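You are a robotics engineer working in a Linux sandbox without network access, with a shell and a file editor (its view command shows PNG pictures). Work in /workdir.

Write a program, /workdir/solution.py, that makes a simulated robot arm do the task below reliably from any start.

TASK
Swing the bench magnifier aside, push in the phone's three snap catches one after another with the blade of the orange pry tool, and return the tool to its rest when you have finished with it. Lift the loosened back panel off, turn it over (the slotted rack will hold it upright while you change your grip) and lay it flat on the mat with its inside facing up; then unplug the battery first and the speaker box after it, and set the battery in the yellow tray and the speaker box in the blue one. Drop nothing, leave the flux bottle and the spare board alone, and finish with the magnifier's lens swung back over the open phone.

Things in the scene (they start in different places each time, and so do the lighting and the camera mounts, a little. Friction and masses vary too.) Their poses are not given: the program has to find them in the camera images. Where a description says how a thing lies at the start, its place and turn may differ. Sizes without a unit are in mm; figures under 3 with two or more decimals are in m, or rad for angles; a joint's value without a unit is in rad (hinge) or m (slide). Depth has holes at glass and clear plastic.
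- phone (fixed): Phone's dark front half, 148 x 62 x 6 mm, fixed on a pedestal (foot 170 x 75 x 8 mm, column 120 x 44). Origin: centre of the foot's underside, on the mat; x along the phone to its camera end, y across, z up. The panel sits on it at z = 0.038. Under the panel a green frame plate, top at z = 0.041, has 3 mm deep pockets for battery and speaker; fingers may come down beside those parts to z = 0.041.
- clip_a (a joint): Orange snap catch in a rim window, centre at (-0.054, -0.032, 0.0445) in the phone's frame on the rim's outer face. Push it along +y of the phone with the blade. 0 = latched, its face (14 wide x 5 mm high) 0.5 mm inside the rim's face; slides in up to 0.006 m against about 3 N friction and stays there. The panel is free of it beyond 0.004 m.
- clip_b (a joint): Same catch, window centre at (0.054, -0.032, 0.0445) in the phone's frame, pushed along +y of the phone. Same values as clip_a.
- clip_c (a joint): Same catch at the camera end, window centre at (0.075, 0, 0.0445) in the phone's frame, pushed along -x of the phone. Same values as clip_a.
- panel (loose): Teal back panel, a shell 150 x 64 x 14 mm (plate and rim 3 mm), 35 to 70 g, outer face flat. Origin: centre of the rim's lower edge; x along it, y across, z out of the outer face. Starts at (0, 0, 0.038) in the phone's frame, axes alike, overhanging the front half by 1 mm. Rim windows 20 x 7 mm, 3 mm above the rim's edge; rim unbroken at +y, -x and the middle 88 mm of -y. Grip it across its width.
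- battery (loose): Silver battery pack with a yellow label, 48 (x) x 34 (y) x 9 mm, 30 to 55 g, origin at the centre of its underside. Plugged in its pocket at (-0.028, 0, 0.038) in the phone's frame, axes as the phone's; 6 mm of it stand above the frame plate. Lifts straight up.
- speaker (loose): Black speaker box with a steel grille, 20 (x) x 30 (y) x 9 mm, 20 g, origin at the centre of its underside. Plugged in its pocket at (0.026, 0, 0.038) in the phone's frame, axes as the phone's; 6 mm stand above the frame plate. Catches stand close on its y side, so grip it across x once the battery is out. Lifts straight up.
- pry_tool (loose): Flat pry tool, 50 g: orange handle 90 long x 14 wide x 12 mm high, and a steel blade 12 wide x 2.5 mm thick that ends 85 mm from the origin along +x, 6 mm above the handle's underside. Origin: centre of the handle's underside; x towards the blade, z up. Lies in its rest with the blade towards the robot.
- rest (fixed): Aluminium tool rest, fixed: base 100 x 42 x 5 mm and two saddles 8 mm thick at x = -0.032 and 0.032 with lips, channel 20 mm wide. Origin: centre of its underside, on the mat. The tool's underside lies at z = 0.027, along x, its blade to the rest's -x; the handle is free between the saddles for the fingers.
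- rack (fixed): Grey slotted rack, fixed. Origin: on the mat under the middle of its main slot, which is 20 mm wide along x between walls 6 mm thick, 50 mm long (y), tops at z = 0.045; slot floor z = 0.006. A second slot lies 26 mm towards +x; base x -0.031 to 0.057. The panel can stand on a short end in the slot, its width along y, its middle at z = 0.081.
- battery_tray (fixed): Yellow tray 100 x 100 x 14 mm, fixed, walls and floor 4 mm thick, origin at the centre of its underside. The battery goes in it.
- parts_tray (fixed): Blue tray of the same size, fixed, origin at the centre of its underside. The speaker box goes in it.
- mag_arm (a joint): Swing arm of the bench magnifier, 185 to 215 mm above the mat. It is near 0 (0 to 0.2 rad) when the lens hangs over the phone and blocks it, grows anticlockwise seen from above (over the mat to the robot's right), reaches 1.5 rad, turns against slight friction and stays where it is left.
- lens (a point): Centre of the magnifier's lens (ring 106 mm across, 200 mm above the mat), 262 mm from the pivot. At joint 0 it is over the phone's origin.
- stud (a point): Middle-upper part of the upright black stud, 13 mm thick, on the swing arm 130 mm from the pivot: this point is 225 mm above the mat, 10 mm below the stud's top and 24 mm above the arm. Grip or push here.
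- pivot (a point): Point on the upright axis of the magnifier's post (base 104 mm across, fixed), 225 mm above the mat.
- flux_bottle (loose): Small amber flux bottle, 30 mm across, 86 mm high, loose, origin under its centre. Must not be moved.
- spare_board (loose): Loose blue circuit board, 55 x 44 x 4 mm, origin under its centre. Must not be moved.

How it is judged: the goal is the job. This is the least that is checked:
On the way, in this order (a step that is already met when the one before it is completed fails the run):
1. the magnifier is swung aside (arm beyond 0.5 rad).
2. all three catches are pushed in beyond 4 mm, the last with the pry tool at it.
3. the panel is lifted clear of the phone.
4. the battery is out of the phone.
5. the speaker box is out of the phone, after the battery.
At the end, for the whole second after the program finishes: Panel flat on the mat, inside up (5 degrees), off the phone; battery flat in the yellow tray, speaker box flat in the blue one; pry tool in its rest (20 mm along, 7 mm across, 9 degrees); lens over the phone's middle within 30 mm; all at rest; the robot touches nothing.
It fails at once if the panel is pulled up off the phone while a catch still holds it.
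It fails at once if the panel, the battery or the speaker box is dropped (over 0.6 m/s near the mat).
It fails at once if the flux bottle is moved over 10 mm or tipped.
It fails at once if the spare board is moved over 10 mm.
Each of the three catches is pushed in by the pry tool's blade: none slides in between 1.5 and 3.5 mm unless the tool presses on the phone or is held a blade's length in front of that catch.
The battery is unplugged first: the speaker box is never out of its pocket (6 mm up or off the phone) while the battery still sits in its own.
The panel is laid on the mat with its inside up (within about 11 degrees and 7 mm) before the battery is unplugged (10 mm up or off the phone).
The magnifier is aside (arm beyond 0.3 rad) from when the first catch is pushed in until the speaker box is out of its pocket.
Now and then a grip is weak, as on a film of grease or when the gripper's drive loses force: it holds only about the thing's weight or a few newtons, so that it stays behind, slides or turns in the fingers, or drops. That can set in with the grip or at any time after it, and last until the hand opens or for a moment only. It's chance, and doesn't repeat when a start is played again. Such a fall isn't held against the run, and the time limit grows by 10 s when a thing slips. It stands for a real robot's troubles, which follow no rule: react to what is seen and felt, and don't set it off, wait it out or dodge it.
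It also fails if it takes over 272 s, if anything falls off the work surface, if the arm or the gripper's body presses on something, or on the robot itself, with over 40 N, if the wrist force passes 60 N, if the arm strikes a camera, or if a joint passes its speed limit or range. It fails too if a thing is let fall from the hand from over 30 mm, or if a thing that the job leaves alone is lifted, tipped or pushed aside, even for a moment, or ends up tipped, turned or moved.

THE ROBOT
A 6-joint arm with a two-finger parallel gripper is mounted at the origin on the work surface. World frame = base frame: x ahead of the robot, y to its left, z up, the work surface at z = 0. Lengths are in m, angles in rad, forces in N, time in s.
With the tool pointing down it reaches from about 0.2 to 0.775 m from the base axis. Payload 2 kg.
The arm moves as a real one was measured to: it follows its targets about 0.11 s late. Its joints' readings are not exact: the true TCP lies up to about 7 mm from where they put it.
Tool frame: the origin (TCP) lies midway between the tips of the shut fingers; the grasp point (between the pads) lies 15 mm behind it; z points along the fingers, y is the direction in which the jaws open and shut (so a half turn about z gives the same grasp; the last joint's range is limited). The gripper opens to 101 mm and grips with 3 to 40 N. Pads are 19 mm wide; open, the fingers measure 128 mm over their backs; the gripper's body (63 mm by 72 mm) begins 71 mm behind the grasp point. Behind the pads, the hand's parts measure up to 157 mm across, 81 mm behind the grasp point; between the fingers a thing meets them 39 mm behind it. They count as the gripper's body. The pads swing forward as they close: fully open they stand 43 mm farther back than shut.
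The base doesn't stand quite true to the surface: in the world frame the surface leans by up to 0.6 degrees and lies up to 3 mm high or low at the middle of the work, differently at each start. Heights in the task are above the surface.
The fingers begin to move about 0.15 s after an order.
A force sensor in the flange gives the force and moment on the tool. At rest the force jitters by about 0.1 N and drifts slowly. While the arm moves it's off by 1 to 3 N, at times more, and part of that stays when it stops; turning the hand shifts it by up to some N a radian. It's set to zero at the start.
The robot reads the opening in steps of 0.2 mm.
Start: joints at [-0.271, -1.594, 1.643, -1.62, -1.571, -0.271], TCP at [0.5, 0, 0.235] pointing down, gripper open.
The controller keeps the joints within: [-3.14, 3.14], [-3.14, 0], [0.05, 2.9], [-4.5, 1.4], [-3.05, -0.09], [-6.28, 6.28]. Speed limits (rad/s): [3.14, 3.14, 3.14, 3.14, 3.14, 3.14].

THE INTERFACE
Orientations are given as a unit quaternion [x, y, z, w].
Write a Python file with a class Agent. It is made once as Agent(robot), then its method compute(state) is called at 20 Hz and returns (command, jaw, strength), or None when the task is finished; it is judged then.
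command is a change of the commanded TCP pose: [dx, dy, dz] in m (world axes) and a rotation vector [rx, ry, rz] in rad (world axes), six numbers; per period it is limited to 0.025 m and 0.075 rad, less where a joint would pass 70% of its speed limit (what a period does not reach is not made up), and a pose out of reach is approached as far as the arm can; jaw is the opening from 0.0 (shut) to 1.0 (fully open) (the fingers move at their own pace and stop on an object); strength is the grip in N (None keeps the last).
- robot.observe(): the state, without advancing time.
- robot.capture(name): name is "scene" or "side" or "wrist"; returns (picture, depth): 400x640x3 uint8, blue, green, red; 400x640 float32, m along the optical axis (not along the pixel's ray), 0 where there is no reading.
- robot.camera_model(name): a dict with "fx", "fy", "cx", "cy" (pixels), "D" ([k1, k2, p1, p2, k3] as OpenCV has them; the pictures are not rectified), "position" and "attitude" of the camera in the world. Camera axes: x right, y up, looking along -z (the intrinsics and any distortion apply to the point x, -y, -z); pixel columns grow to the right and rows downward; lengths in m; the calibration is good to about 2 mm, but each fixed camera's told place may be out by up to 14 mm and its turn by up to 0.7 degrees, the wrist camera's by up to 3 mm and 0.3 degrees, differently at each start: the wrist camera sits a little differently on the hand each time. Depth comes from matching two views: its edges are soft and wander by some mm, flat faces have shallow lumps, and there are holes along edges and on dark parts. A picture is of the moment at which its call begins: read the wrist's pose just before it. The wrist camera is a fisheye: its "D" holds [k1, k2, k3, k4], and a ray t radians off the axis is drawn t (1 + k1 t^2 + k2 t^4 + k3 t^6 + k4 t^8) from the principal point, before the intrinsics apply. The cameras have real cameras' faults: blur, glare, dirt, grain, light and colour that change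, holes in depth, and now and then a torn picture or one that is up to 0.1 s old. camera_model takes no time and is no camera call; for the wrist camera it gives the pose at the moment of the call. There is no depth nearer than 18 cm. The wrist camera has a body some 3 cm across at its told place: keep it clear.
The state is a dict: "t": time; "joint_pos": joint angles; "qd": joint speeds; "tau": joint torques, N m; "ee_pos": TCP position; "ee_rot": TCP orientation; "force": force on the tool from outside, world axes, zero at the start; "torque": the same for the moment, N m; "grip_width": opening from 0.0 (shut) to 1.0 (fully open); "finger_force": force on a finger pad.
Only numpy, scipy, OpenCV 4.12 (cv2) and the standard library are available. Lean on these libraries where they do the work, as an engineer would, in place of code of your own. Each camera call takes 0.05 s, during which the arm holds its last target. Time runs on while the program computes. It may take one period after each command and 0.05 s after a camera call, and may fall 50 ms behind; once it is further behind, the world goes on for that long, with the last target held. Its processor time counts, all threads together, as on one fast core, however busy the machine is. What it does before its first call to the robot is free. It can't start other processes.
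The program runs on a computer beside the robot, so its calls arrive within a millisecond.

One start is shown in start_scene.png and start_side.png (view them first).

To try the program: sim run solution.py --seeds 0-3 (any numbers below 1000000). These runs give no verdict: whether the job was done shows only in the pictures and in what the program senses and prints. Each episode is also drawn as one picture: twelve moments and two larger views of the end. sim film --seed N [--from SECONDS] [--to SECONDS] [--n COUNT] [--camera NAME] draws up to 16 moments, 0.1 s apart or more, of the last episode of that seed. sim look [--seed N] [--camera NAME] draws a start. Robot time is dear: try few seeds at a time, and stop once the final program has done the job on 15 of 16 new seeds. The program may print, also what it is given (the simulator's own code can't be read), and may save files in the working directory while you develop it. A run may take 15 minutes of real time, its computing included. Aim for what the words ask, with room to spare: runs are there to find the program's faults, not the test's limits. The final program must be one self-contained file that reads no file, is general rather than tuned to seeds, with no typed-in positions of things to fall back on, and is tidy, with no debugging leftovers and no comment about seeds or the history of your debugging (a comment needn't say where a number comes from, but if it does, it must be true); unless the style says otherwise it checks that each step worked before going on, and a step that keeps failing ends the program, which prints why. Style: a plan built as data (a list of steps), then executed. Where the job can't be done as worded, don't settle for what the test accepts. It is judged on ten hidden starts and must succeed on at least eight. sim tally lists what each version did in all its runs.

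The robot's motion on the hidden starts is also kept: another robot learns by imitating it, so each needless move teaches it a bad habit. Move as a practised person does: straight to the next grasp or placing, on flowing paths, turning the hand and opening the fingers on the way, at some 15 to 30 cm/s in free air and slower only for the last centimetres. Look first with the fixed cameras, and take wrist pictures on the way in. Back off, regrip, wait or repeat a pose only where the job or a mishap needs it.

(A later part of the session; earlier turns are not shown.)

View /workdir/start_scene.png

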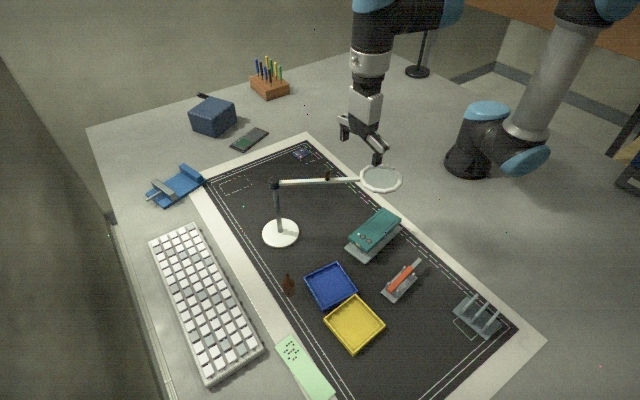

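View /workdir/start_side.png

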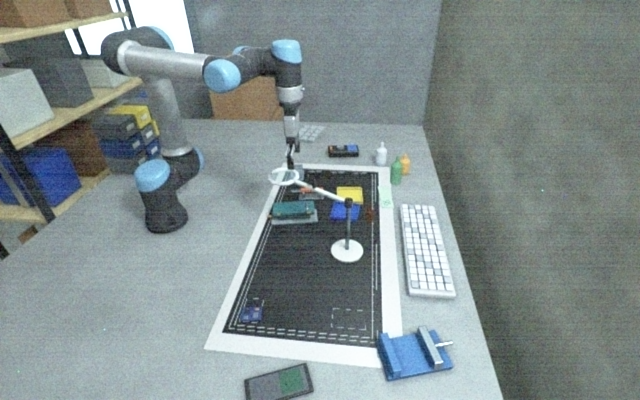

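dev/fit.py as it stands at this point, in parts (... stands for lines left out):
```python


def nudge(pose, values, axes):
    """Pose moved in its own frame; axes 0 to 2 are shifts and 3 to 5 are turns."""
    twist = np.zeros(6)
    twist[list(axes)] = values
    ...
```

```bash
cd /workdir; cat > dev/p1.py <<'E'
"""Open a phone on the bench and take out its battery and speaker box.

The job is the list PLAN at the end of the file. Each step is a generator that is advanced once per
control period and raises Failure if it finds that it has not worked.

The fixed cameras give the layout. Every precise move is then aimed from a wrist picture taken just
short of its goal with the hand already turned, so that the arm's and the camera's errors cancel.

Poses are 4x4 matrices in the bench frame, whose plane z = 0 is the mat. The hand's frame lies at the
TCP with z up the fingers, x towards the wrist camera and y along the jaws. Units: m, rad, N, s.
"""
import collections
import itertools

import cv2
import numpy as np
from numpy.linalg import inv, norm
from scipy import ndimage
from scipy.optimize import least_squares
from scipy.spatial.transform import Rotation

cv2.setNumThreads(1)


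class Failure(Exception):
    """A step did not have the effect it should have."""


# ------------------------------------------------------------------------------------------ geometry

HALF_TURN_X = np.diag([1.0, -1.0, -1.0, 1.0])
PLANAR, UNROLLED, FREE = (0, 1, 5), (0, 1, 2, 4, 5), (0, 1, 2, 3, 4, 5)


def frame(x=0.0, y=0.0, z=0.0, yaw=0.0, pitch=0.0):
    """Pose made of a turn about y by pitch, a turn about z by yaw and a shift."""
    c, s, cp, sp = np.cos(yaw), np.sin(yaw), np.cos(pitch), np.sin(pitch)
    return np.array([[c * cp, -s, c * sp, x], [s * cp, c, s * sp, y], [-sp, 0, cp, z], [0, 0, 0, 1.0]])


def rigid(rotation, position):
    """Pose, or stack of poses, from a scipy Rotation and a position."""
    matrix = rotation.as_matrix()
    pose = np.zeros(matrix.shape[:-2] + (4, 4))
    pose[..., :3, :3], pose[..., :3, 3], pose[..., 3, 3] = matrix, position, 1
    return pose


def nudge(pose, values, axes):
    """Pose moved in its own frame; axes 0 to 2 are shifts and 3 to 5 are turns."""
    twist = np.zeros(6)
    twist[list(axes)] = values
    return pose @ rigid(Rotation.from_rotvec(twist[3:]), twist[:3])


def apply(pose, points):
    return np.asarray(points) @ pose[:3, :3].T + pose[:3, 3]


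def above(pose, height):
    return frame(z=height) @ pose


def heading(pose):
    return np.arctan2(pose[1, 0], pose[0, 0])


def levelled(pose, z=0.0):
    return frame(*pose[:2, 3], z, heading(pose))


def turn_between(a, b):
    return np.arccos(np.clip((np.trace(a[:3, :3].T @ b[:3, :3]) - 1) / 2, -1, 1))


def wrap(angle, near=0.0, period=2 * np.pi):
    """The equivalent of angle that is closest to near."""
    return near + (angle - near + period / 2) % period - period / 2


def within(pose, points, half_x, half_y):
    local = apply(inv(pose), points)
    return (np.abs(local[..., 0]) < half_x) & (np.abs(local[..., 1]) < half_y)


def box_distance(points, boxes):
    """Signed distance of each point from the nearest of the boxes, each given as (centre, size)."""
    gap = np.abs(points[:, None] - boxes[None, :, 0]) - boxes[None, :, 1] / 2
    return (norm(np.maximum(gap, 0), axis=2) + np.minimum(gap.max(2), 0)).min(1)


def rectangle(xy):
    """Smallest rectangle round the points: centre, direction of the long side, length, width."""
    centre, (a, b), degrees = cv2.minAreaRect((xy * 1000).astype(np.float32))
    yaw = np.radians(degrees) + (np.pi / 2 if b > a else 0)
    return np.array(centre) / 1000, yaw, max(a, b) / 1000, min(a, b) / 1000


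# -------------------------------------------------------------------------------------------- things

def boxes(*rows):
    """Boxes from rows of centre x, y, z and size x, y, z in mm."""
    return np.array(rows, float).reshape(-1, 2, 3) / 1000


# Space that each thing takes up. The panel's origin is its centre, the rack's lies under its middle
# wall, and the magnifier's under the pivot with x along the arm; the others are as in the task.
BULK = {
    "phone": boxes((0, 0, 4, 170, 75, 8), (0, 0, 24, 150, 64, 48), (-84, 0, 20, 20, 16, 16)),
    "panel": boxes((0, 0, 0, 150, 64, 14)),
    "tool": boxes((0, 0, 6, 90, 14, 12), (65, 0, 6, 40, 12, 2.5)),
    "battery": boxes((0, 0, 4.5, 48, 34, 9)),
    "speaker": boxes((0, 0, 4.5, 20, 30, 9)),
    "rest": boxes((0, 0, 2.5, 100, 42, 5), (-32, 0, 18, 8, 30, 36), (32, 0, 18, 8, 30, 36)),
    "rack": boxes((0, 0, 3, 88, 64, 6), (0, 0, 22.5, 58, 50, 45)),
    "yellow": boxes((0, 0, 7, 100, 100, 14)),
    "blue": boxes((0, 0, 7, 100, 100, 14)),
    "bottle": boxes((0, 0, 43, 34, 34, 86)),
    "magnifier": boxes((0, 0, 8, 104, 104, 16), (0, 0, 112, 30, 30, 224), (105, 0, 200, 210, 18, 30),
                       (130, 0, 218, 13, 13, 34), (262, 0, 200, 106, 106, 20)),
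}
RACK_WALLS = boxes(*[(x, 0, 25.5, 6, 50, 39) for x in (-26, 0, 26)])
PANEL_SHELL = boxes((0, 0, 5.5, 150, 64, 3), (0, 30.5, 0, 150, 3, 14), (0, -30.5, 0, 150, 3, 14),
                    (73.5, 0, 0, 3, 64, 14), (-73.5, 0, 0, 3, 64, 14))
COLOUR = {"panel": "teal", "tool": "orange", "yellow": "yellow", "blue": "blue"}
PANEL_ON_PHONE = frame(z=0.045)
TOOL_IN_REST = frame(z=0.027)
BLADE_TIP = frame(0.085, 0, 0.006)
BLADE_HALF_WIDTH = 0.006
STUD_RADIUS = 0.13
SLOTS, STANDING_HEIGHT = (-0.013, 0.013), 0.081
TRAY_FLOOR, FRAME_PLATE = 0.004, 0.041
# Centre of each catch's window in the phone's frame, with x the way it is pushed.
WINDOWS = {"a": frame(-0.054, -0.032, 0.0445, np.pi / 2), "b": frame(0.054, -0.032, 0.0445, np.pi / 2),
           "c": frame(0.075, 0, 0.0445, np.pi)}
POCKETS = {"battery": frame(-0.028, 0, 0.038), "speaker": frame(0.026, 0, 0.038)}


# ------------------------------------------------------------------------------------------- cameras

class Lens:
    """Intrinsics of one camera. Camera axes are OpenCV's here: x right, y down, z ahead."""

    def __init__(self, model):
        self.K = np.array([[model["fx"], 0, model["cx"]], [0, model["fy"], model["cy"]], [0, 0, 1.0]])
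        self.D = np.array(model["D"], float)
        self.fisheye = len(self.D) == 4
        pixels = np.dstack(np.meshgrid(np.arange(640.0), np.arange(400.0))).reshape(-1, 1, 2)
        flat = (cv2.fisheye if self.fisheye else cv2).undistortPoints(pixels, self.K, self.D).reshape(400, 640, 2)
        self.rays = np.dstack([flat, np.ones((400, 640))]).astype(np.float32)
        self.usable = norm(flat, axis=2) < 3.0

    def project(self, points):
        flat = points[..., :2] / np.maximum(points[..., 2:], 1e-3)
        if self.fisheye:
            return cv2.fisheye.distortPoints(flat.reshape(-1, 1, 2), self.K, self.D).reshape(flat.shape)
        r2 = (flat ** 2).sum(-1, keepdims=True)
        return flat * (1 + self.D[0] * r2 + self.D[1] * r2 ** 2) * np.diag(self.K)[:2] + self.K[:2, 2]

    def defringe(self, picture):
        """The fisheye draws red 0.4 % larger than green, and blue as much smaller."""
        if not self.fisheye:
            return picture
        return cv2.merge([cv2.warpAffine(plane, cv2.getRotationMatrix2D(tuple(self.K[:2, 2]), 0, scale), (640, 400))
                          for plane, scale in zip(cv2.split(picture), (1.004, 1.0, 0.996))])


def fit_level(points, spot):
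    """Frame whose xy plane is the nearly level plane that most points lie in, tilted about spot (x, y)."""
    points = points[np.abs(points[:, 2]) < 0.03]
    if len(points) < 200:
        raise Failure("the depth picture shows too little of the bench")
    design = np.c_[points[:, :2] - spot, np.ones(len(points))]
    plane = np.array([0, 0, np.median(points[:, 2])])
    for band in (0.012, 0.006, 0.004, 0.003, 0.002, 0.002):
        near = np.abs(points[:, 2] - design @ plane) < band
        plane = np.linalg.lstsq(design[near], points[near, 2], rcond=None)[0]
    tilt = Rotation.from_rotvec([plane[1], -plane[0], 0])
    return rigid(tilt, [*spot, plane[2]] - tilt.apply([*spot, 0]))


class View:
    """A picture with depth, in coordinates of its own in which the mat it shows lies at z = 0.

    level carries these coordinates to the bench frame. hand is the hand's pose when it was taken.
    """

    def __init__(self, lens, picture, depth, camera, hand=None, on_mat=None):
        self.lens, self.depth, self.hand = lens, depth, hand
        self.picture = lens.defringe(picture)
        self.valid = (depth > 0) & lens.usable
        coarse = apply(camera, (lens.rays[::3, ::3] * depth[::3, ::3, None])[self.valid[::3, ::3]])
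        chosen = norm(coarse[:, :2] - camera[:2, 3], axis=1) < (0.45 if lens.fisheye else 1.3)
        self.level = fit_level(coarse[chosen & on_mat(coarse) if on_mat else chosen], camera[:2, 3])
        self.place(inv(self.level) @ camera)
        bench = self.valid[::4, ::4] & (np.abs(self.cloud[::4, ::4, 2]) < 0.003)
        grey = self.picture[::4, ::4][bench].mean(0) + 1
        self.balance = (grey.mean() / grey).astype(np.float32)
        self.colours = {}

    def place(self, camera):
        self.camera = camera
        self.cloud = cv2.transform(self.lens.rays * self.depth[..., None], camera[:3])

    def pixels(self, points):
        return self.lens.project(apply(inv(self.camera), points))

    def sample(self, image, points):
        """Values of image where the points (an array m x n x 3) are seen."""
        return cv2.remap(image, self.pixels(points).astype(np.float32), None, cv2.INTER_LINEAR)

    def band(self, low, high, mask=True):
        """Measured points with heights between low and high."""
        return self.cloud[self.valid & mask & (self.cloud[..., 2] > low) & (self.cloud[..., 2] < high)]

    def colour(self, name, sigma=0.8):
        """How far each pixel leans to a colour, in grey levels and as a share of its brightness."""
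        if (name, sigma) not in self.colours:
            b, g, r = (gain * blur(plane, sigma) for gain, plane in zip(self.balance, cv2.split(self.picture)))
            excess = {"teal": lambda: np.minimum(g, 1.15 * b) - r, "orange": lambda: r - g,
                      "yellow": lambda: np.minimum(r, g) - b, "blue": lambda: b - np.maximum(r, g)}[name]()
            self.colours[name, sigma] = excess, excess / (np.maximum(np.maximum(b, g), r) + 20)
        return self.colours[name, sigma]

    def tint(self, name, sigma=0.8):
        return self.colour(name, sigma)[1]


def blur(image, sigma):
    return cv2.GaussianBlur(image.astype(np.float32), (0, 0), sigma)


class Grid:
    """Top view raster of a rectangle; rows run along x and columns along y."""

    def __init__(self, low, high, cell):
        self.low, self.cell = np.array(low, float), cell
        self.shape = tuple(np.round((np.array(high) - low) / cell).astype(int))
        self.xy = self.low + (np.dstack(np.indices(self.shape)) + 0.5) * cell

    def at(self, z):
        return np.dstack([self.xy, np.full(self.shape, z)])

    def index(self, points):
        ij = np.floor((points[..., :2] - self.low) / self.cell).astype(int)
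        inside = ((ij >= 0) & (ij < self.shape)).all(-1)
        ij = np.clip(ij, 0, np.array(self.shape) - 1)
        return (ij[..., 0], ij[..., 1]), inside

    def count(self, points):
        (i, j), inside = self.index(points)
        flat = np.bincount(i[inside] * self.shape[1] + j[inside], minlength=np.prod(self.shape))
        return flat.reshape(self.shape).astype(np.float32)

    def lookup(self, image, points):
        ij, inside = self.index(points)
        return image[ij] * inside

    def peak(self, image):
        return self.xy[np.unravel_index(image.argmax(), image.shape)]

    def blobs(self, mask, close=3, trim=3):
        """Cell centres of the largest connected patches of mask, largest first."""
        mask = cv2.morphologyEx(mask.astype(np.uint8), cv2.MORPH_CLOSE, np.ones((close, close), np.uint8))
        mask = cv2.morphologyEx(mask, cv2.MORPH_OPEN, np.ones((trim, trim), np.uint8))
        _, labels, stats, _ = cv2.connectedComponentsWithStats(mask)
        return [self.xy[labels == k + 1] for k in np.argsort(-stats[1:, cv2.CC_STAT_AREA])[:10]]


REACH = Grid((0.2, -0.6), (0.86, 0.6), 0.003)


# ------------------------------------------------------------------------------------ the first look

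def align(view, reference):
    """Shift a fixed camera's view so that its raised things lie where the wrist camera sees them."""
    def relief(source):
        return cv2.merge([blur(REACH.count(source.band(*band)) > 0, 1)
                          for band in ((0.008, 0.02), (0.025, 0.06), (0.18, 0.24))])
    margin = 14
    match = cv2.matchTemplate(relief(reference), relief(view)[margin:-margin, margin:-margin], cv2.TM_CCORR)
    shift = (np.array(np.unravel_index(match.argmax(), match.shape)) - margin) * REACH.cell
    view.place(frame(*shift) @ view.camera)


def find_rectangle(mask, size, what, **shaping):
    """Pose of the largest patch of mask that has about the given length and width."""
    for blob in REACH.blobs(mask, **shaping):
        centre, yaw, length, width = rectangle(blob)
        if abs(length - size[0]) < 0.02 and abs(width - size[1]) < 0.02:
            return frame(*centre, 0, wrap(yaw, 0, np.pi))
    raise Failure(f"cannot see the {what}")


def find_mat(views):
    """Pose and half sizes of the mat, the largest dark patch of bench; the cameras vote on each edge."""
    patches = []
    for view in views:
        grey = cv2.cvtColor(view.sample(cv2.GaussianBlur(view.picture, (3, 3), 0), REACH.at(0)), cv2.COLOR_BGR2GRAY)
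        flat = cv2.medianBlur((view.valid & (np.abs(view.cloud[..., 2]) < 0.006)).astype(np.uint8), 3)
        flat = view.sample(flat, REACH.at(0)) > 0
        limit = cv2.threshold(grey[flat], 0, 255, cv2.THRESH_OTSU)[0]
        patches += REACH.blobs(flat & (grey < limit), close=1, trim=3)[:1]
    if not patches:
        raise Failure("cannot see the mat")
    turn = frame(yaw=np.median([wrap(rectangle(patch)[1], 0, np.pi / 2) for patch in patches]))
    low, high = np.median([np.percentile(patch @ turn[:2, :2], (0.5, 99.5), axis=0) for patch in patches], axis=0)
    return turn @ frame(*(low + high) / 2), (high - low) / 2


def find_magnifier(views, mat):
    """The magnifier is a post on a round foot."""
    foot = sum(REACH.count(view.band(0.007, 0.02)) for view in views) > 0
    post = sum(REACH.count(view.band(0.07, 0.17)) for view in views)
    disc = cv2.getStructuringElement(cv2.MORPH_ELLIPSE, (35, 35)).astype(np.float32)
    score = cv2.filter2D(foot.astype(np.float32), -1, disc / disc.sum()) * (blur(post, 3) > 0.3) * mat
    if score.max() < 0.5:
        raise Failure("cannot see the magnifier's foot")
    return fit_magnifier(views[0], frame(*REACH.peak(score)))


def fit_magnifier(view, rough):
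    """Pose of the magnifier from the outline of its foot and the points on its arm."""
    pivot = rough[:2, 3]
    patch = Grid(pivot - 0.07, pivot + 0.07, 0.002)
    foot = patch.blobs(patch.count(view.band(0.007, 0.02)) > 0, close=5)
    if not foot or len(foot[0]) < 800:
        raise Failure("cannot see the magnifier's foot")
    moments = cv2.moments(cv2.convexHull((foot[0] * 1000).astype(np.float32)))
    pivot = np.array([moments["m10"], moments["m01"]]) / moments["m00"] / 1000
    offsets = view.band(0.19, 0.212)[:, :2] - pivot
    offsets = offsets[np.abs(norm(offsets, axis=1) - STUD_RADIUS) < 0.07]
    if len(offsets) < 30:
        raise Failure("cannot see the magnifier's arm")
    angles = np.arctan2(offsets[:, 1], offsets[:, 0])
    return frame(*pivot, 0, np.median(wrap(angles, np.arctan2(*offsets.sum(0)[::-1]))))


def find_bottle(views, mat):
    """The bottle is amber and leaves a hole in every camera's depth."""
    score = 0
    for view in views:
        sign = (view.depth == 0) + np.clip(2 * view.tint("orange", 1.2), 0, 0.5)
        sign = sum(view.sample(sign, REACH.at(z)) for z in (0.015, 0.035, 0.055)) / 3
        score = score + np.maximum(blur(sign, 2) - blur(sign, 9), 0) * mat
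    if score.max() < 0.8:
        raise Failure("cannot see the flux bottle")
    return frame(*REACH.peak(score))


def find_tray(views, colour, mat):
    tint = np.median([view.sample(view.tint(colour, 1.2), REACH.at(0.009)) for view in views], axis=0) * mat
    return find_rectangle(tint > 0.55 * blur(tint, 5).max(), (0.1, 0.1), f"{colour} tray", trim=5)


def find_rack(points):
    """Pose of the rack from points on the upper parts of its walls."""
    seen = blur(np.minimum(REACH.count(points), 2), 0.7)
    stamp = Grid((-0.0495, -0.0495), (0.0495, 0.0495), REACH.cell)
    best, pose = 20, None
    for yaw in np.arange(0, np.pi, np.pi / 24):
        distance = box_distance(apply(frame(yaw=-yaw), stamp.at(0.03)).reshape(-1, 3), RACK_WALLS)
        score = cv2.filter2D(seen, -1, np.where(distance < 0.002, 1.0, -0.5).reshape(stamp.shape))
        if score.max() > best:
            best, pose = score.max(), frame(*REACH.peak(score), 0, yaw)
    if pose is None:
        raise Failure("cannot see the rack")
    return fit_rack(points, pose)[0]


def find_things(wrist, scene, side, mat):
    """Rough poses of the things on the mat, in the wrist view's coordinates."""
    views = (wrist, scene, side)
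    things = {"magnifier": find_magnifier(views[:2], mat), "bottle": find_bottle(views, mat),
              "yellow": find_tray(views, "yellow", mat), "blue": find_tray(views, "blue", mat)}

    tops = sum(REACH.count(view.band(0.046, 0.059)) for view in views)
    phone = find_rectangle((tops > 0) & mat, (0.15, 0.064), "phone", trim=5)
    things["phone"], things["panel"] = phone, phone @ PANEL_ON_PHONE

    orange = sum(REACH.count(view.band(0.028, 0.046, view.tint("orange") > 0.17)) for view in views[:2])
    rest = find_rectangle((orange > 0) & mat, (0.09, 0.016), "pry tool", trim=2)
    things["rest"] = rest = rest @ frame(yaw=np.pi)
    things["tool"] = rest @ TOOL_IN_REST

    points = np.vstack([view.band(0.03, 0.052) for view in views[:2]])
    others = within(phone, points, 0.09, 0.047) | within(rest, points, 0.1, 0.025)
    things["rack"] = find_rack(points[~others & REACH.lookup(mat, points)])
    return things


def find_clutter(view, on_mat):
    """Boxes round whatever stands on the bench beside the mat."""
    bench = Grid((0.25, -0.8), (1.05, 0.8), 0.008)
    points = view.band(0.015, 0.17)
    points = points[~on_mat(points)]
    rows = []
    for blob in bench.blobs(bench.count(points) > 0, close=3, trim=3):
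        low, high = blob.min(0) - bench.cell, blob.max(0) + bench.cell
        top = np.percentile(points[((points[:, :2] > low) & (points[:, :2] < high)).all(1), 2], 98)
        rows.append([[*(low + high) / 2, top / 2], [*(high - low), top]])
    return np.array(rows).reshape(-1, 2, 3)


def find_bare(view):
    """Mask of the places where the view shows the mat with nothing on it."""
    seen = blur(view.valid, 1.5)
    height = blur(view.cloud[..., 2] * view.valid, 1.5) / np.maximum(seen, 0.01)
    return view.sample(((seen > 0.5) & (np.abs(height) < 0.002)).astype(np.uint8), REACH.at(0)) > 0


# --------------------------------------------------------------------------------------- close looks

def thinned(points, limit):
    return points[::len(points) // limit + 1]


def silhouette(box, eye):
    """Points along the outline of a box seen from eye, with the directions of their edges."""
    centre, size = box
    points, tangents = [], []
    for along in range(3):
        a, b = (along + 1) % 3, (along + 2) % 3
        for sa, sb in itertools.product((-1, 1), repeat=2):
            if (sa * (eye[a] - centre[a]) > size[a] / 2) == (sb * (eye[b] - centre[b]) > size[b] / 2):
                continue
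            edge = np.zeros((max(5, int(size[along] / 0.004)), 3))
            edge[:, along] = np.linspace(-1, 1, len(edge)) * (size[along] / 2 - 0.003)
            edge[:, a], edge[:, b] = sa * size[a] / 2, sb * size[b] / 2
            points.append(centre + edge)
            tangents.append(np.tile(np.eye(3)[along], (len(edge), 1)))
    return np.vstack(points), np.vstack(tangents)


def match_edges(view, pose, box, colour, search):
    """Look across a box's outline, up to search pixels either way, for where its colour ends.

    Returns the outline points that found an edge, the edges, their normals, and the number that looked.
    """
    excess, tint = view.colour(colour)
    points, tangents = silhouette(box, apply(inv(pose), view.camera[:3, 3]))
    seen = view.pixels(apply(pose, points))
    along = view.pixels(apply(pose, points + 0.001 * tangents)) - seen
    normals = along[:, ::-1] * (1, -1) / (norm(along, axis=1, keepdims=True) + 1e-9)
    normals *= np.sign(((seen - view.pixels(apply(pose, box[:1]))) * normals).sum(1))[:, None]

    def profile(image, starts, steps):
        return cv2.remap(image, (starts[:, None] + steps[:, None] * normals[:, None]).astype(np.float32),
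                         None, cv2.INTER_LINEAR)
    steps = np.arange(-search - 1, search + 1.1, 0.25)
    fall = ndimage.gaussian_filter1d(-profile(excess, seen, steps), 4, axis=1, order=1, mode="nearest")
    offsets = steps[fall.argmax(1)]
    edges = seen + offsets[:, None] * normals
    inner, outer = profile(tint, edges, np.array([-2.5, 2.5])).T
    good = (inner > 0.08) & (inner - outer > 0.05) & (np.abs(offsets) <= search)
    return points[good], edges[good], normals[good], len(points)


def fit_coloured(view, name, pose, axes=PLANAR, searches=(14, 5, 2)):
    """Refine a coloured thing's pose on its outline and, if it may rise or tilt, on its depth points too.

    Returns the pose and the share of its outline that was found there.
    """
    colour, box = COLOUR[name], BULK[name][0]
    solid = PANEL_SHELL if name == "panel" else box[None]
    cloud = np.zeros((0, 3))
    if axes != PLANAR:
        core = cv2.erode((view.tint(colour) > 0.12).astype(np.uint8), np.ones((7, 7), np.uint8))
        cloud = view.cloud[view.valid & (core > 0)]
    for search in searches:
        points, edges, normals, total = match_edges(view, pose, box, colour, search)
        if len(points) < 12:
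            return pose, 0.0
        near = thinned(cloud[box_distance(apply(inv(pose), cloud), box[None]) < 0.0015 * search], 120)

        def misfit(values):
            moved = nudge(pose, values, axes)
            across = ((view.pixels(apply(moved, points)) - edges) * normals).sum(1)
            return np.r_[across, 700 * box_distance(apply(inv(moved), near), solid), 5 * values]
        scale = [0.001 if axis < 3 else 0.02 for axis in axes]
        result = least_squares(misfit, np.zeros(len(axes)), loss="cauchy", f_scale=0.3 * search, x_scale=scale,
                               max_nfev=10, ftol=1e-3)
        pose = nudge(pose, result.x, axes)
    return pose, np.sum(np.abs(result.fun[:len(points)]) < 1.2) / total


def fit_rack(points, rough):
    """Refine the rack's pose on depth points; returns it with the share of them that lie on its walls."""
    points = points[within(rough, points, 0.045, 0.04) & (points[:, 2] > 0.025) & (points[:, 2] < 0.05)]
    tops = thinned(points[points[:, 2] > 0.04], 300)
    if len(tops) < 30:
        return rough, 0.0
    start = min((rough @ frame(x) for x in np.arange(-0.012, 0.0121, 0.001)),
                key=lambda pose: np.mean(np.minimum(np.abs(wrap(apply(inv(pose), tops)[:, 0], 0, 0.026)), 0.006) ** 2))
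    points = np.vstack([tops, thinned(points, 300)])

    def misfit(values):
        return box_distance(apply(inv(nudge(start, values, PLANAR)), points), RACK_WALLS)
    result = least_squares(misfit, np.zeros(3), loss="cauchy", f_scale=0.0015, x_scale=(0.001, 0.001, 0.02),
                           max_nfev=15, ftol=1e-3)
    return nudge(start, result.x, PLANAR), np.mean(np.abs(result.fun) < 0.002)
E
cat > dev/p2.py <<'E'


# ------------------------------------------------------------------------------------------- the arm

PERIOD = 0.05
SMOOTHING = 6            # periods over which set points are averaged, which rounds starts, stops and corners
CRUISE, APPROACH, CREEP = 0.26, 0.09, 0.009
TURN_RATE, JOINT_RATE = 1.25, 1.8
BUMP_FORCE = 22.0
FULL_OPENING, PAD_HALF_WIDTH = 0.101, 0.0095


def setback(opening):
    """How far the finger tips stand behind the TCP; the pads swing on links 55 mm long."""
    shut = 0.0576
    return 0.055 * (np.sqrt(1 - shut ** 2) - np.sqrt(1 - (shut + opening / 0.11) ** 2))


def to_poses(vectors):
    """Poses from rows of x, y, z, yaw, pitch, roll."""
    return rigid(Rotation.from_euler("ZYX", vectors[..., 3:]), vectors[..., :3])


def to_vector(pose, near_yaw):
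    yaw, pitch, roll = Rotation.from_matrix(pose[:3, :3]).as_euler("ZYX")
    return np.r_[pose[:3, 3], wrap(yaw, np.clip(near_yaw, -2.2, 2.2)), pitch, roll]


def posture(poses):
    """For a stack of hand poses: the joint angles (up to offsets), the centres of the wrist and forearm
    housings, and whether the arm reaches the pose with room to spare."""
    upper, fore = 0.425, 0.3922
    axis = poses[:, :3, 2]
    wrist = poses[:, :3, 3] + 0.333 * axis
    pan = np.arctan2(wrist[:, 1], wrist[:, 0]) - np.arcsin(np.minimum(0.1333 / norm(wrist[:, :2], axis=1), 1))
    out, side = (np.c_[np.cos(a), np.sin(a), 0 * a] for a in (pan, pan + np.pi / 2))
    link = np.cross(side, axis)
    link /= norm(link, axis=1, keepdims=True)
    bend = wrist - 0.0997 * link
    ahead, up = (bend * out).sum(1), bend[:, 2] - 0.1625
    span = np.hypot(ahead, up)
    elbow = np.arccos(np.clip((span ** 2 - upper ** 2 - fore ** 2) / (2 * upper * fore), -1, 1))
    lift = np.arctan2(up, ahead) + np.arctan2(fore * np.sin(elbow), upper + fore * np.cos(elbow))
    sideways = (axis * side).sum(1)
    spin = np.arctan2((poses[:, :3, 0] * np.cross(axis, link)).sum(1), (poses[:, :3, 0] * link).sum(1))
    joints = np.c_[pan, lift, elbow, np.arctan2(link[:, 2], (link * out).sum(1)) - lift + elbow,
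                   np.arcsin(sideways), spin]
    housings = np.stack([wrist, bend, bend - 0.126 * side], axis=1)
    return joints, housings, (span > 0.21) & (span < 0.795) & (ahead > 0.15) & (np.abs(sideways) < 0.93)


def hand_spheres(opening):
    """Spheres (x, y, z, radius) in the hand's frame that cover the gripper and the wrist camera."""
    half, back = 1000 * opening / 2, 1000 * setback(opening)
    rows = [(0, 0, z, 46) for z in (135, 170, 205, 240, 280)] + [(90, 7, 174, 24), (55, 0, 195, 25)]
    for s in (-1, 1):
        rows += [(0, s * (half + 6), back + 9, 10), (0, s * (half + 7), back + 26, 12),
                 (0, s * (half + 11), back + 52, 19), (0, s * (half / 2 + 16), back / 2 + 78, 20),
                 (18, s * 22, 102, 18), (-18, s * 22, 102, 18)]
    return np.array(rows) / 1000


def load_spheres(name, held):
    """Spheres in the hand's frame that cover a thing held at the pose held."""
    rows = []
    for centre, size in BULK[name]:
        xs, ys = (np.linspace(-1, 1, int(s / 0.025) + 2) * max(s / 2 - 0.006, 0) for s in size[:2])
        rows += [(*apply(held, centre + (x, y, 0)), 0.008) for x in xs for y in ys]
    return np.array(rows)


class Arm:
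    """Turns straight stretches between hand poses into smooth commands, and minds force and grip."""

    def __init__(self, state):
        self.state = state
        self.sent = self.tcp(state)
        self.forces = collections.deque([state["force"]] * 6, maxlen=6)
        self.opening, self.strength = FULL_OPENING, 10.0
        self.load_width = None
        self.set_bench(np.eye(4))

    @staticmethod
    def tcp(state):
        return rigid(Rotation.from_quat(state["ee_rot"]), state["ee_pos"]) @ HALF_TURN_X

    def set_bench(self, bench):
        self.bench = bench
        self.hold(to_vector(inv(bench) @ self.sent, 0))

    def hold(self, vector):
        self.goal = vector
        self.recent = collections.deque([vector] * SMOOTHING, maxlen=SMOOTHING)

    @property
    def pose(self):
        return inv(self.bench) @ self.tcp(self.state)

    @property
    def target(self):
        return to_poses(self.goal)

    @property
    def width(self):
        return self.state["grip_width"] * FULL_OPENING

    def sense(self, state):
        self.state = state
        self.forces.append(state["force"])

    def command(self):
        self.recent.append(self.goal)
        pose = self.bench @ to_poses(np.mean(self.recent, axis=0))
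        turn = Rotation.from_matrix(pose[:3, :3] @ self.sent[:3, :3].T).as_rotvec()
        change, self.sent = np.r_[pose[:3, 3] - self.sent[:3, 3], turn], pose
        return change, self.opening / FULL_OPENING, self.strength

    def halt(self):
        """Stop where the hand is, which also takes the pressure off a contact."""
        self.hold(np.r_[self.pose[:3, 3], np.mean(self.recent, axis=0)[3:]])

    def tick(self):
        yield
        if self.load_width is not None and self.width < self.load_width - 0.004:
            self.load_width = None
            raise Failure("it slipped out of the fingers")
        if norm(self.forces[-1] - self.forces[0]) > BUMP_FORCE:
            self.halt()
            self.forces.extend([self.forces[-1]] * 6)
            raise Failure("the hand met something unexpected")

    def stretch(self, start, pose, speed):
        """Set points, one per period, from the vector start straight to pose."""
        end = to_vector(pose, start[3])
        joints = posture(to_poses(np.linspace(start, end, 9)))[0]
        duration = max(norm((end - start)[:3]) / speed, norm((end - start)[3:]) / TURN_RATE,
                       8 * np.abs(wrap(np.diff(joints, axis=0))).max() / JOINT_RATE)
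        return np.linspace(start, end, int(np.ceil(duration / PERIOD - 0.2)) + 1)[1:] if duration > PERIOD else end[None]

    def follow(self, path):
        for self.goal in path:
            yield from self.tick()

    def move(self, pose, speed=APPROACH):
        yield from self.follow(self.stretch(self.goal, pose, speed))

    def settle(self, tolerance=0.0015):
        """Wait until the hand has all but arrived."""
        for _ in range(SMOOTHING + 10):
            if norm((self.pose - self.target)[:3] @ (0.1, 0, 0.15, 1)) < tolerance and \
                    norm((self.pose - self.target)[:3, 3]) < tolerance:
                return
            yield from self.tick()

    def creep(self, pose, force, speed=CREEP):
        """Move slowly towards pose and stop if it takes the given force; returns whether it did."""
        start = np.mean(list(self.forces)[-3:], axis=0)
        direction = self.bench[:3, :3] @ (pose[:3, 3] - self.pose[:3, 3])
        direction /= norm(direction)
        path = self.stretch(self.goal, pose, speed)
        for self.goal in [*path, *[path[-1]] * (SMOOTHING - 1)]:
            yield from self.tick()
            if (start - self.forces[-1]) @ direction > force:
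                self.halt()
                return True
        return False

    def close(self, strength):
        """Shut the fingers, giving way sideways if one of them meets the thing first; returns the width."""
        start = np.mean(list(self.forces)[-3:], axis=0)
        self.opening, self.strength = 0.0, strength
        widths = []
        while len(widths) < 6 or (widths[-3] - widths[-1] > 0.0003 and len(widths) < 40):
            yield
            jaws = self.target[:3, 1]
            push = (self.forces[-1] - start) @ self.bench[:3, :3] @ jaws
            if abs(push) > 4:
                self.hold(self.goal + np.r_[jaws * np.clip(push * 3e-5, -0.0005, 0.0005), 0, 0, 0])
            widths.append(self.width)
        self.forces.extend([self.forces[-1]] * 6)
        return self.width

    def release(self, opening):
        """Open the fingers and wait until they are clear."""
        self.load_width, self.opening = None, opening
        clear = min(opening - 0.002, self.width + 0.008)
        for _ in range(20):
            if self.width > clear:
                break
            yield
        self.forces.extend([self.forces[-1]] * 6)
E
cat > dev/p3.py <<'E'


# ------------------------------------------------------------------------------------------- the job

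ROOM = 0.02              # clearance that is sought round the hand and its load
TOOL_GRIP = frame(z=-0.005)
TOOL_OPENING, PANEL_OPENING, STUD_OPENING = 0.036, 0.084, 0.042
PANEL_WIDTH = 0.064


def panel_grip(inside, yaw, pitch):
    """Hand pose in the panel's frame that grips it across its middle, leaning by pitch along its length.

    The pads' leading corners stop just short of the panel's far face.
    """
    corner = np.array([np.sign(pitch) * PAD_HALF_WIDTH, 0, setback(PANEL_WIDTH)])
    spot = frame(corner[0] * (1 - abs(pitch) / (np.pi / 4)), 0, -0.0045 if inside else -0.0065, 0, pitch)
    return (HALF_TURN_X if inside else np.eye(4)) @ frame(yaw=yaw) @ spot @ frame(*-corner)


class Job:
    """What is known of the bench, and the steps of the plan."""

    def __init__(self, robot):
        self.robot = robot
        self.arm = Arm(robot.observe())
        self.lenses = {}
        self.mount = np.zeros(3)         # correction to the wrist camera's place, in the hand's frame
        self.things = {}                 # poses of the things that are not in the hand
        self.load = self.held = None     # name of the thing in the hand and its pose there
        self.pushed = set()
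        self.mat = self.mat_size = self.bare = self.clutter = self.lens_heading = None
        self.rest_seen = self.height_felt = False

    # ---- seeing

    def on_mat(self, points, margin=-0.025):
        return within(self.mat, points, *self.mat_size + margin)

    def capture(self, name):
        hand = inv(self.arm.bench) @ Arm.tcp(self.robot.observe())
        model = self.robot.camera_model(name)
        picture, depth = self.robot.capture(name)
        if name not in self.lenses:
            self.lenses[name] = Lens(model)
        camera = inv(self.arm.bench) @ rigid(Rotation.from_quat(model["attitude"]), model["position"]) @ HALF_TURN_X
        if name == "wrist":
            camera[:3, 3] += hand[:3, :3] @ self.mount
        return self.lenses[name], picture, depth, camera, hand

    def look(self, read, still=True):
        """Take wrist pictures until read can make sense of one, and return what it makes of it."""
        if still:
            yield from self.arm.settle()
        for pictures_left in (2, 1, 0):
            try:
                return read(View(*self.capture("wrist"), self.on_mat))
            except Failure:
                if not pictures_left:
                    raise
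            yield from self.arm.tick()

    def see(self, view, name, axes=PLANAR, z=None, least=0.4):
        """Measure a coloured thing that lies about where it was last seen, level at height z if that is given."""
        rough = inv(view.level) @ self.things[name]
        pose, share = fit_coloured(view, name, rough if z is None else levelled(rough, z), axes)
        if share < least:
            raise Failure(f"cannot make out the {name}")
        self.things[name] = view.level @ pose
        return self.things[name]

    def see_load(self, view, axes):
        """Pose in the hand at which the view shows the load."""
        hand = inv(view.level) @ view.hand
        pose, share = fit_coloured(view, self.load, hand @ self.held, axes)
        if share < 0.4:
            raise Failure(f"the {self.load} is not where it was in the fingers")
        return inv(hand) @ pose

    def see_phone(self, view):
        self.things["phone"] = self.see(view, "panel", z=PANEL_ON_PHONE[2, 3]) @ inv(PANEL_ON_PHONE)

    def see_magnifier(self, view):
        self.things["magnifier"] = view.level @ fit_magnifier(view, self.things["magnifier"])

    def see_rack(self, view):
        points = view.band(0.025, 0.05, view.tint("teal") < 0.2)
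        pose, share = fit_rack(points, levelled(self.things["rack"]))
        if share < 0.6:
            raise Failure("cannot make out the rack")
        self.things["rack"] = view.level @ pose

    # ---- keeping clear

    def clearance(self, poses, opening, load=None, ignore=()):
        """Least gap between the robot with its load (name, pose in the hand) and anything else, for each pose."""
        poses = np.array(poses)
        spheres = np.vstack([hand_spheres(opening)] + ([load_spheres(*load)] if load else []))
        _, housings, reachable = posture(poses)
        centres = np.einsum("nij,sj->nsi", poses[:, :3, :3], spheres[:, :3]) + poses[:, None, :3, 3]
        centres = np.concatenate([centres, housings], axis=1)
        flat, radii = centres.reshape(-1, 3), np.r_[spheres[:, 3], [0.065] * 3]
        gaps = [box_distance(apply(inv(pose), flat), BULK[name])
                for name, pose in self.things.items() if name not in ignore]
        if len(self.clutter):
            gaps.append(box_distance(flat, self.clutter))
        if "mat" not in ignore:
            gaps.append(flat[:, 2])
        gaps = (np.min(gaps, axis=0).reshape(len(poses), -1) - radii).min(1)
        return np.where(reachable, gaps, -1.0)

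    def choose(self, options, room, cost, what):
        """The cheapest of the options, where each millimetre of missing room counts heavily against one."""
        rooms = [room(option) for option in options]
        costs = [cost(option) + 300 * max(ROOM - gap, 0) for option, gap in zip(options, rooms)]
        best = int(np.argmin(costs))
        if rooms[best] < 0:
            raise Failure(f"there is no room to {what}")
        return options[best]

    def effort(self, pose):
        """Rough time it takes to bring the hand to pose."""
        change = to_vector(pose, self.arm.goal[3]) - self.arm.goal
        return np.hypot(norm(change[:3]) / CRUISE, norm(change[3:]) / TURN_RATE)

    @property
    def carried(self):
        return (self.load, self.held) if self.load else None

    def travel(self, pose, opening=None):
        """Go to pose over the lowest arch that keeps clear, setting the fingers on the way."""
        arm = self.arm
        start, end = arm.goal, to_vector(pose, arm.goal[3])
        width = arm.width if opening is None else opening
        ends = self.clearance([arm.target, pose], width, self.carried)
        best, route = -np.inf, None
        for rise, slope in itertools.chain([(None, 0)], itertools.product(np.arange(0, 0.26, 0.025), (0.3, 0.1))):
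            corners = [start, end]
            if rise is not None:
                top = min(start[2], end[2]) + max(rise, 0.01)
                corners[1:1] = [start + share * (end - start) for share in (slope, 1 - slope)]
                for corner in corners[1:3]:
                    corner[2] = max(corner[2], top)
            samples = np.vstack([np.linspace(a, b, 9 if 0 < k < len(corners) - 2 or rise is None else 5)
                                 for k, (a, b) in enumerate(zip(corners, corners[1:]))])
            if rise is None:
                samples = np.linspace(start, end, 19)
            away = [norm((samples - vector) * (1, 1, 1, 0.1, 0.1, 0.1), axis=1) for vector in (start, end)]
            wanted = np.minimum.reduce([np.full(len(samples), ROOM + 0.005)] +
                                       [gap - 0.002 + 0.15 * distance for gap, distance in zip(ends, away)])
            spare = (self.clearance(to_poses(samples), width, self.carried) - wanted).min()
            if spare > best:
                best, route = spare, corners
            if spare >= 0:
                break
        if best < -0.015:
            raise Failure("there is no clear way for the hand")
        if opening is not None:
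            arm.opening = opening
        for corner in route[1:]:
            yield from arm.move(to_poses(corner), CRUISE)

    # ---- gripping and letting go

    def grip(self, name, width, strength):
        """Shut the fingers on a thing whose pose has just been measured."""
        found = yield from self.arm.close(strength)
        if abs(found - width + 0.001) > 0.004:
            raise Failure(f"the fingers shut to {found * 1000:.0f} mm on the {name}")
        self.arm.load_width = found
        self.load, self.held = name, inv(self.arm.pose) @ self.things.pop(name)

    def let_go(self, opening):
        self.things[self.load] = self.arm.pose @ self.held
        self.load = self.held = None
        yield from self.arm.release(opening)

    def set_down(self, pose):
        """Lower the load until it is felt to rest, which should be when the hand is at pose."""
        yield from self.arm.move(above(pose, 0.012))
        yield from self.arm.move(above(pose, 0.004), 0.045)
        yield from self.arm.creep(above(pose, -0.003), 3.0)
        return self.arm.pose[2, 3] - pose[2, 3]

    # ---- steps

    def survey(self):
        shots = [self.capture(name) for name in ("scene", "side", "wrist")]
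        scene, side, wrist = (View(*shot) for shot in shots)
        align(scene, wrist)
        align(side, wrist)
        self.mat, self.mat_size = find_mat([wrist, scene, side])
        wrist = View(*shots[2], self.on_mat)
        self.things = find_things(wrist, scene, side, self.on_mat(REACH.at(0), 0.025))
        self.bare = find_bare(wrist)
        self.clutter = find_clutter(wrist, lambda points: self.on_mat(points, 0.03))
        self.lens_heading = np.arctan2(*(self.things["phone"] - self.things["magnifier"])[1::-1, 3])
        self.arm.set_bench(self.arm.bench @ wrist.level)
        yield

    def swing_magnifier(self, angle):
        """Lead the arm by its stud to the given angle from the phone."""
        arm = self.arm
        side = min((0, np.pi), key=lambda yaw: self.effort(self.things["magnifier"] @ frame(STUD_RADIUS, 0, 0.25, yaw)))
        hand = frame(STUD_RADIUS, 0, 0.215, side)
        yield from self.travel(above(self.things["magnifier"] @ hand, 0.04), STUD_OPENING)

        def read(view):
            self.see_magnifier(view)
            self.bare |= find_bare(view)
        yield from self.look(read)
        start = self.things["magnifier"]
        yield from arm.move(start @ hand)
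        yield from arm.settle(0.008)
        if abs((yield from arm.close(6.0)) - 0.013) > 0.003:
            raise Failure("the fingers missed the stud")
        sweep = wrap(self.lens_heading + angle - heading(start))
        for yaw in np.linspace(0, sweep, int(abs(sweep) / 0.055) + 2)[1:]:
            self.things["magnifier"] = start @ frame(yaw=yaw)
            yield from arm.follow([to_vector(self.things["magnifier"] @ hand, arm.goal[3])])
        yield from arm.settle(0.002)
        if arm.width < 0.009:
            raise Failure("the stud slipped out of the fingers")
        yield from arm.release(STUD_OPENING)
        yield from arm.move(above(arm.target, 0.045), 0.15)

    def take_tool(self):
        arm = self.arm
        yield from self.travel(above(self.things["tool"] @ TOOL_GRIP, 0.05), TOOL_OPENING)

        def read(view):
            self.bare |= find_bare(view)
            return self.see(view, "tool", z=TOOL_IN_REST[2, 3])
        tool = yield from self.look(read)
        yield from arm.move(above(tool @ TOOL_GRIP, 0.025))
        yield from arm.move(tool @ TOOL_GRIP)
        yield from arm.settle(0.004)
        yield from self.grip("tool", 0.014, 40.0)
        self.held = yield from self.look(lambda view: self.see_load(view, PLANAR), still=False)
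        if not self.rest_seen:
            # The jaws have centred the tool, so the offset that the camera still sees is its own error.
            error = self.held[1, 3]
            self.mount[1] -= error
            self.held[1, 3] = 0
            self.things["rest"] = tool @ frame(y=-error) @ inv(TOOL_IN_REST)
            self.rest_seen = True
        yield from arm.move(above(arm.target, 0.035), 0.15)

    def blade_pose(self, catch, slant, depth, rise=0.0):
        """Hand pose that puts the leading corner of the blade depth inside a catch's window."""
        corner = np.sign(slant) * BLADE_HALF_WIDTH
        spread = max(2 * BLADE_HALF_WIDTH * np.cos(slant) - 0.0065 * abs(np.tan(slant)), 0)
        window = self.things["phone"] @ WINDOWS[catch]
        return (window @ frame(depth, -np.sign(slant) * spread / 2, rise, slant) @ frame(y=corner)
                @ inv(self.held @ BLADE_TIP))

    def push_catch(self, catch):
        """Push a catch home with the blade, slanting the tool if something stands in front of the window."""
        arm = self.arm
        standoff = -0.012

        def room(slant):
            poses = [self.blade_pose(catch, slant, depth) for depth in (standoff, 0.006)]
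            return self.clearance(poses, arm.width, self.carried, ("phone", "panel")).min()
        slant = self.choose(np.radians([0, *range(-45, 0, 5), *range(5, 46, 5)]), room, abs, f"reach catch {catch}")
        yield from self.travel(self.blade_pose(catch, slant, standoff))

        def read(view):
            self.see_phone(view)
            now = self.see_load(view, UNROLLED)
            tip = inv(self.things["phone"] @ WINDOWS[catch]) @ view.hand @ now @ BLADE_TIP
            print(catch, "slant", slant, "moved", (inv(self.held @ BLADE_TIP) @ now @ BLADE_TIP)[:3, 3] * 1000, "tip", tip[:3, 3] * 1000)
            return tip[0, 3] + BLADE_HALF_WIDTH * abs(tip[1, 0])
        yield from self.look(read)
        yield from arm.move(self.blade_pose(catch, slant, -0.003), 0.04)
        yield from arm.creep(self.blade_pose(catch, slant, 0.0085), 7.0)
        depth = yield from self.look(read, still=False)
        yield from arm.move(self.blade_pose(catch, slant, standoff), 0.06)
        if depth < 0.005:
            raise Failure(f"the blade went only {depth * 1000:.1f} mm in")
        self.pushed.add(catch)

    def return_tool(self):
        hand = self.things["rest"] @ TOOL_IN_REST @ inv(self.held)
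        yield from self.travel(above(hand, 0.035))
        error = yield from self.set_down(hand)
        print("tool down", error)
        yield from self.let_go(TOOL_OPENING)
        yield from self.arm.move(above(self.arm.target, 0.04), 0.15)

    def stands(self, held):
        """Ways to stand the panel in the rack, as (slot, yaw, pitch), and the room each leaves the hand."""
        options = []
        for option in itertools.product(SLOTS, (0, np.pi), (-np.pi / 2, np.pi / 2)):
            panel = self.standing(option)
            hand = panel @ inv(held)
            if hand[2, 2] > 0.4:
                grips = [panel @ grip for grip in self.grips(panel, True)]
                rooms = self.clearance([hand, above(hand, 0.06)] + grips, PANEL_OPENING, ignore=("rack", "panel"))
                options.append((option, min(rooms[:2].min(), rooms[2:].max(initial=-1))))
        return options

    def standing(self, option):
        slot, yaw, pitch = option
        return self.things["rack"] @ frame(slot, 0, STANDING_HEIGHT, yaw, pitch)

    @staticmethod
    def grips(panel, inside):
        """Grips from one side of the panel that the hand can take from above."""
        pitches = np.radians((-45, -35) if inside else (30, 37, 45))
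        options = [panel_grip(inside, yaw, pitch) for yaw in (0, np.pi) for pitch in pitches]
        return [grip for grip in options if (panel @ grip)[2, 2] > 0.4]

    def take_panel(self):
        arm = self.arm
        panel = self.things["panel"]

        def room(grip):
            poses = [panel @ grip, panel @ grip @ frame(z=0.05)]
            here = self.clearance(poses, PANEL_OPENING, ignore=("phone", "panel")).min()
            return min(here, max((gap for _, gap in self.stands(inv(grip))), default=-1))
        grip = self.choose(self.grips(panel, False), room,
                           lambda grip: self.effort(panel @ grip) + 3 * grip[2, 2], "grip the panel")
        print("grip", to_vector(panel @ grip, 0), room(grip))
        yield from self.travel(panel @ grip @ frame(z=0.04), PANEL_OPENING)
        yield from self.look(self.see_phone)
        hand = self.things["panel"] @ grip
        yield from arm.move(hand @ frame(z=0.02))
        yield from arm.move(hand)
        yield from arm.settle(0.003)
        yield from self.grip("panel", PANEL_WIDTH, 35.0)
        yield from arm.move(above(arm.target, 0.012), 0.05)
        yield from arm.move(above(arm.target, 0.025), 0.15)

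    def stand_panel(self):
        arm = self.arm
        rooms = dict(self.stands(self.held))
        option = self.choose(list(rooms), rooms.get, lambda option: self.effort(self.standing(option) @ inv(self.held)),
                             "stand the panel in the rack")
        print("stand", option, rooms)
        yield from self.travel(above(self.standing(option) @ inv(self.held), 0.06))

        def read(view):
            now = self.see_load(view, FREE)
            print("panel in hand", to_vector(inv(self.held) @ now, 0) * (1e3, 1e3, 1e3, 57, 57, 57))
            self.held = now
            self.see_rack(view)
        yield from self.look(read)
        hand = self.standing(option) @ inv(self.held)
        yield from arm.move(above(hand, 0.044), 0.05)
        if (yield from arm.creep(above(hand, 0.034), 4.0, 0.015)):
            raise Failure("the panel met the top of a wall")
        error = yield from self.set_down(hand)
        print("stand down", error)
        yield from self.let_go(PANEL_OPENING)
        yield from arm.move(arm.target @ frame(z=0.035), 0.15)

    def regrip_panel(self):
        arm = self.arm
        panel = self.things["panel"]
        grip = self.choose(self.grips(panel, True),
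                           lambda grip: self.clearance([panel @ grip], PANEL_OPENING, ignore=("rack", "panel"))[0],
                           lambda grip: self.effort(panel @ grip), "regrip the panel")
        start, end = arm.goal, to_vector(panel @ grip @ frame(z=0.045), arm.goal[3])
        for share in np.linspace(0, 1, 7)[1:]:
            vector = start + share * (end - start)
            vector[2] += 0.035 * np.sin(np.pi * share)
            yield from arm.move(to_poses(vector), CRUISE)
        panel2 = yield from self.look(lambda view: self.see(view, "panel", FREE))
        print("standing", to_vector(inv(panel) @ panel2, 0) * (1e3, 1e3, 1e3, 57, 57, 57))
        hand = panel2 @ grip
        yield from arm.move(hand @ frame(z=0.02))
        yield from arm.move(hand)
        yield from arm.settle(0.003)
        yield from self.grip("panel", PANEL_WIDTH, 35.0)
        yield from arm.move(above(arm.target, 0.06), 0.12)

    def free_spot(self, face):
        """Level pose for the held panel on bare mat, with the given face turn, that the hand reaches soonest."""
        bare = cv2.morphologyEx(self.bare.astype(np.uint8), cv2.MORPH_CLOSE, np.ones((3, 3), np.uint8))
        free = cv2.distanceTransform(bare * self.on_mat(REACH.at(0), -0.005), cv2.DIST_L2, 3) * REACH.cell
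        centres = REACH.xy[::4, ::4][free[::4, ::4] > 0.04]
        outline = np.array([(x, y) for x in np.linspace(-0.075, 0.075, 9) for y in (-0.032, 0, 0.032)] +
                           [(x, y) for x in (-0.015, 0.015) for y in (-0.052, 0.052)])
        options = []
        for yaw in np.arange(0, 2 * np.pi, np.pi / 12):
            turn = frame(z=0.007, yaw=yaw) @ face
            margin = REACH.lookup(free, centres[:, None] + outline @ frame(yaw=yaw)[:2, :2].T).min(1)
            change = to_vector(turn @ inv(self.held), self.arm.goal[3]) - self.arm.goal
            time = np.hypot(norm(centres + change[:2], axis=1) / CRUISE, norm(change[3:]) / TURN_RATE)
            cost = time + 150 * np.maximum(ROOM - margin, 0)
            options += [(cost[k], frame(*centres[k]) @ turn) for k in np.argsort(cost)[:60:3] if margin[k] > 0.008]
        options.sort(key=lambda option: option[0])
        for first in range(0, len(options), 15):
            spots = [spot for _, spot in options[first:first + 15]]
            hands = [spot @ inv(self.held) for spot in spots]
            rooms = np.minimum(*(self.clearance([hand @ frame(z=back) for hand in hands], PANEL_OPENING, ignore=("mat",))
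                                 for back in (0, 0.04)))
            if rooms.max() > ROOM:
                return spots[np.argmax(rooms > ROOM)]
        raise Failure("there is no free place on the mat for the panel")

    def lay_panel(self):
        arm = self.arm
        spot = self.free_spot(HALF_TURN_X)
        print("spot", to_vector(spot @ inv(self.held), 0))
        yield from self.travel(above(spot @ inv(self.held), 0.035))

        def read(view):
            now = self.see_load(view, FREE)
            print("panel in hand", to_vector(inv(self.held) @ now, 0) * (1e3, 1e3, 1e3, 57, 57, 57))
            self.held = now
            return view.level @ spot @ inv(self.held)
        hand = yield from self.look(read)
        error = yield from self.set_down(hand)
        print("lay down", error)
        yield from self.let_go(PANEL_OPENING)
        yield from arm.move(above(arm.target @ frame(z=0.02), 0.03), 0.15)

    def take_part(self, name, width, turn):
        arm = self.arm
        opening = width + 0.013
        self.things[name] = part = self.things["phone"] @ POCKETS[name]
        lift = FRAME_PLATE - POCKETS[name][2, 3]
        grips = [frame(0, 0, lift + 0.0007 - setback(width), turn + yaw) for yaw in (0, np.pi)]
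        grip = self.choose(grips, lambda grip: self.clearance([part @ grip], opening, ignore=("phone", name))[0],
                           lambda grip: self.effort(part @ grip), f"grip the {name}")
        yield from self.travel(above(part @ grip, 0.045), opening)
        self.things[name] = part = yield from self.look(lambda view: view.level @ levelled(part, 0.038))
        hand = part @ grip
        yield from arm.move(above(hand, 0.02))
        if not self.height_felt:
            touch = above(hand, setback(width) - setback(opening) - 0.0007)
            yield from arm.move(above(touch, 0.006), 0.05)
            if not (yield from arm.creep(above(touch, -0.005), 3.0)):
                raise Failure("the fingers did not find the frame plate")
            error = arm.pose[2, 3] - touch[2, 3]
            print("height", error)
            self.mount[2] += error
            self.height_felt = True
            hand, self.things[name] = above(hand, error), above(part, error)
        yield from arm.move(hand, 0.05)
        yield from arm.settle(0.002)
        yield from self.grip(name, width, 30.0)
        yield from arm.move(above(arm.target, 0.008), 0.04)
        yield from arm.move(above(arm.target, 0.025), 0.15)

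    def place_part(self, name, tray):
        arm = self.arm
        opening = arm.width + 0.012

        def hand_at(yaw):
            return self.things[tray] @ frame(0, 0, TRAY_FLOOR, yaw) @ inv(self.held)
        yaw = self.choose(np.arange(0, 2 * np.pi, np.pi / 12),
                          lambda yaw: self.clearance([hand_at(yaw)], opening, ignore=(tray, "mat"))[0],
                          lambda yaw: self.effort(hand_at(yaw)), f"reach the {tray} tray")
        yield from self.travel(above(hand_at(yaw), 0.04))
        yield from self.look(lambda view: self.see(view, tray, z=0.0, least=0.3))
        error = yield from self.set_down(hand_at(yaw))
        print(name, "down", error)
        yield from self.let_go(opening)
        yield from arm.move(above(arm.target, 0.04), 0.15)
        yield from self.look(lambda view: None, still=False)


Step = collections.namedtuple("Step", "name action arguments resume", defaults=((), None))

PLAN = [
    Step("survey the bench", Job.survey),
    Step("swing the magnifier aside", Job.swing_magnifier, (1.3,)),
    Step("take the pry tool", Job.take_tool),
    Step("push catch a", Job.push_catch, ("a",)),
    Step("push catch b", Job.push_catch, ("b",)),
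    Step("push catch c", Job.push_catch, ("c",)),
    Step("return the pry tool", Job.return_tool),
    Step("lift the panel", Job.take_panel),
    Step("stand the panel in the rack", Job.stand_panel),
    Step("change the grip", Job.regrip_panel),
    Step("lay the panel down", Job.lay_panel),
    Step("unplug the battery", Job.take_part, ("battery", 0.034, 0.0)),
    Step("set the battery in its tray", Job.place_part, ("battery", "yellow")),
    Step("unplug the speaker box", Job.take_part, ("speaker", 0.02, np.pi / 2)),
    Step("set the speaker box in its tray", Job.place_part, ("speaker", "blue")),
    Step("swing the magnifier back", Job.swing_magnifier, (0.03,)),
]


class Agent:
    def __init__(self, robot):
        self.job = Job(robot)
        self.progress = self.execute(PLAN)

    def execute(self, plan):
        for step in plan:
            print(f"{self.job.arm.state['t']:.1f} s: {step.name}")
            try:
                yield from step.action(self.job, *step.arguments)
            except Failure as failure:
                print("failed", failure)
                break
        yield from self.job.arm.settle()

    def compute(self, state):
        self.job.arm.sense(state)
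        if next(self.progress, self) is self:
            return None
        return self.job.arm.command()
E
cat > dev/tail.py <<'E'


import pickle as _pk, os as _os, time as _tm
np.set_printoptions(precision=3, suppress=True, linewidth=200)
_name='/workdir/data/tmp_%d_%d.pkl'%(_tm.time()*1000,_os.getpid()); _f=open(_name,'wb',buffering=0); print('FILE',_name)
_cap=Job.capture
def _capture(self,name):
    r=_cap(self,name)
    _pk.dump(('view',name,self.arm.state['t'],self.robot.camera_model(name),r[1],r[2].astype(np.float32),r[3],r[4],dict(self.things),self.load,self.held,self.mat,self.mat_size),_f); return r
Job.capture=_capture
_cmp=Agent.compute
def _compute(self,st):
    r=_cmp(self,st); a=self.job.arm
    _pk.dump(('log',st,a.sent,a.opening,a.bench,self.job.load),_f); return r
Agent.compute=_compute
E
cat > dev/go.sh <<'E'
#!/bin/bash
cd /workdir; cat dev/p1.py dev/p2.py dev/p3.py > solution.py; cat solution.py dev/tail.py $2 > dev/run.py
sim run dev/run.py --seeds $1 | python3 dev/ren.py run | grep -v FILE
E
chmod +x dev/go.sh; time dev/go.sh 1
```

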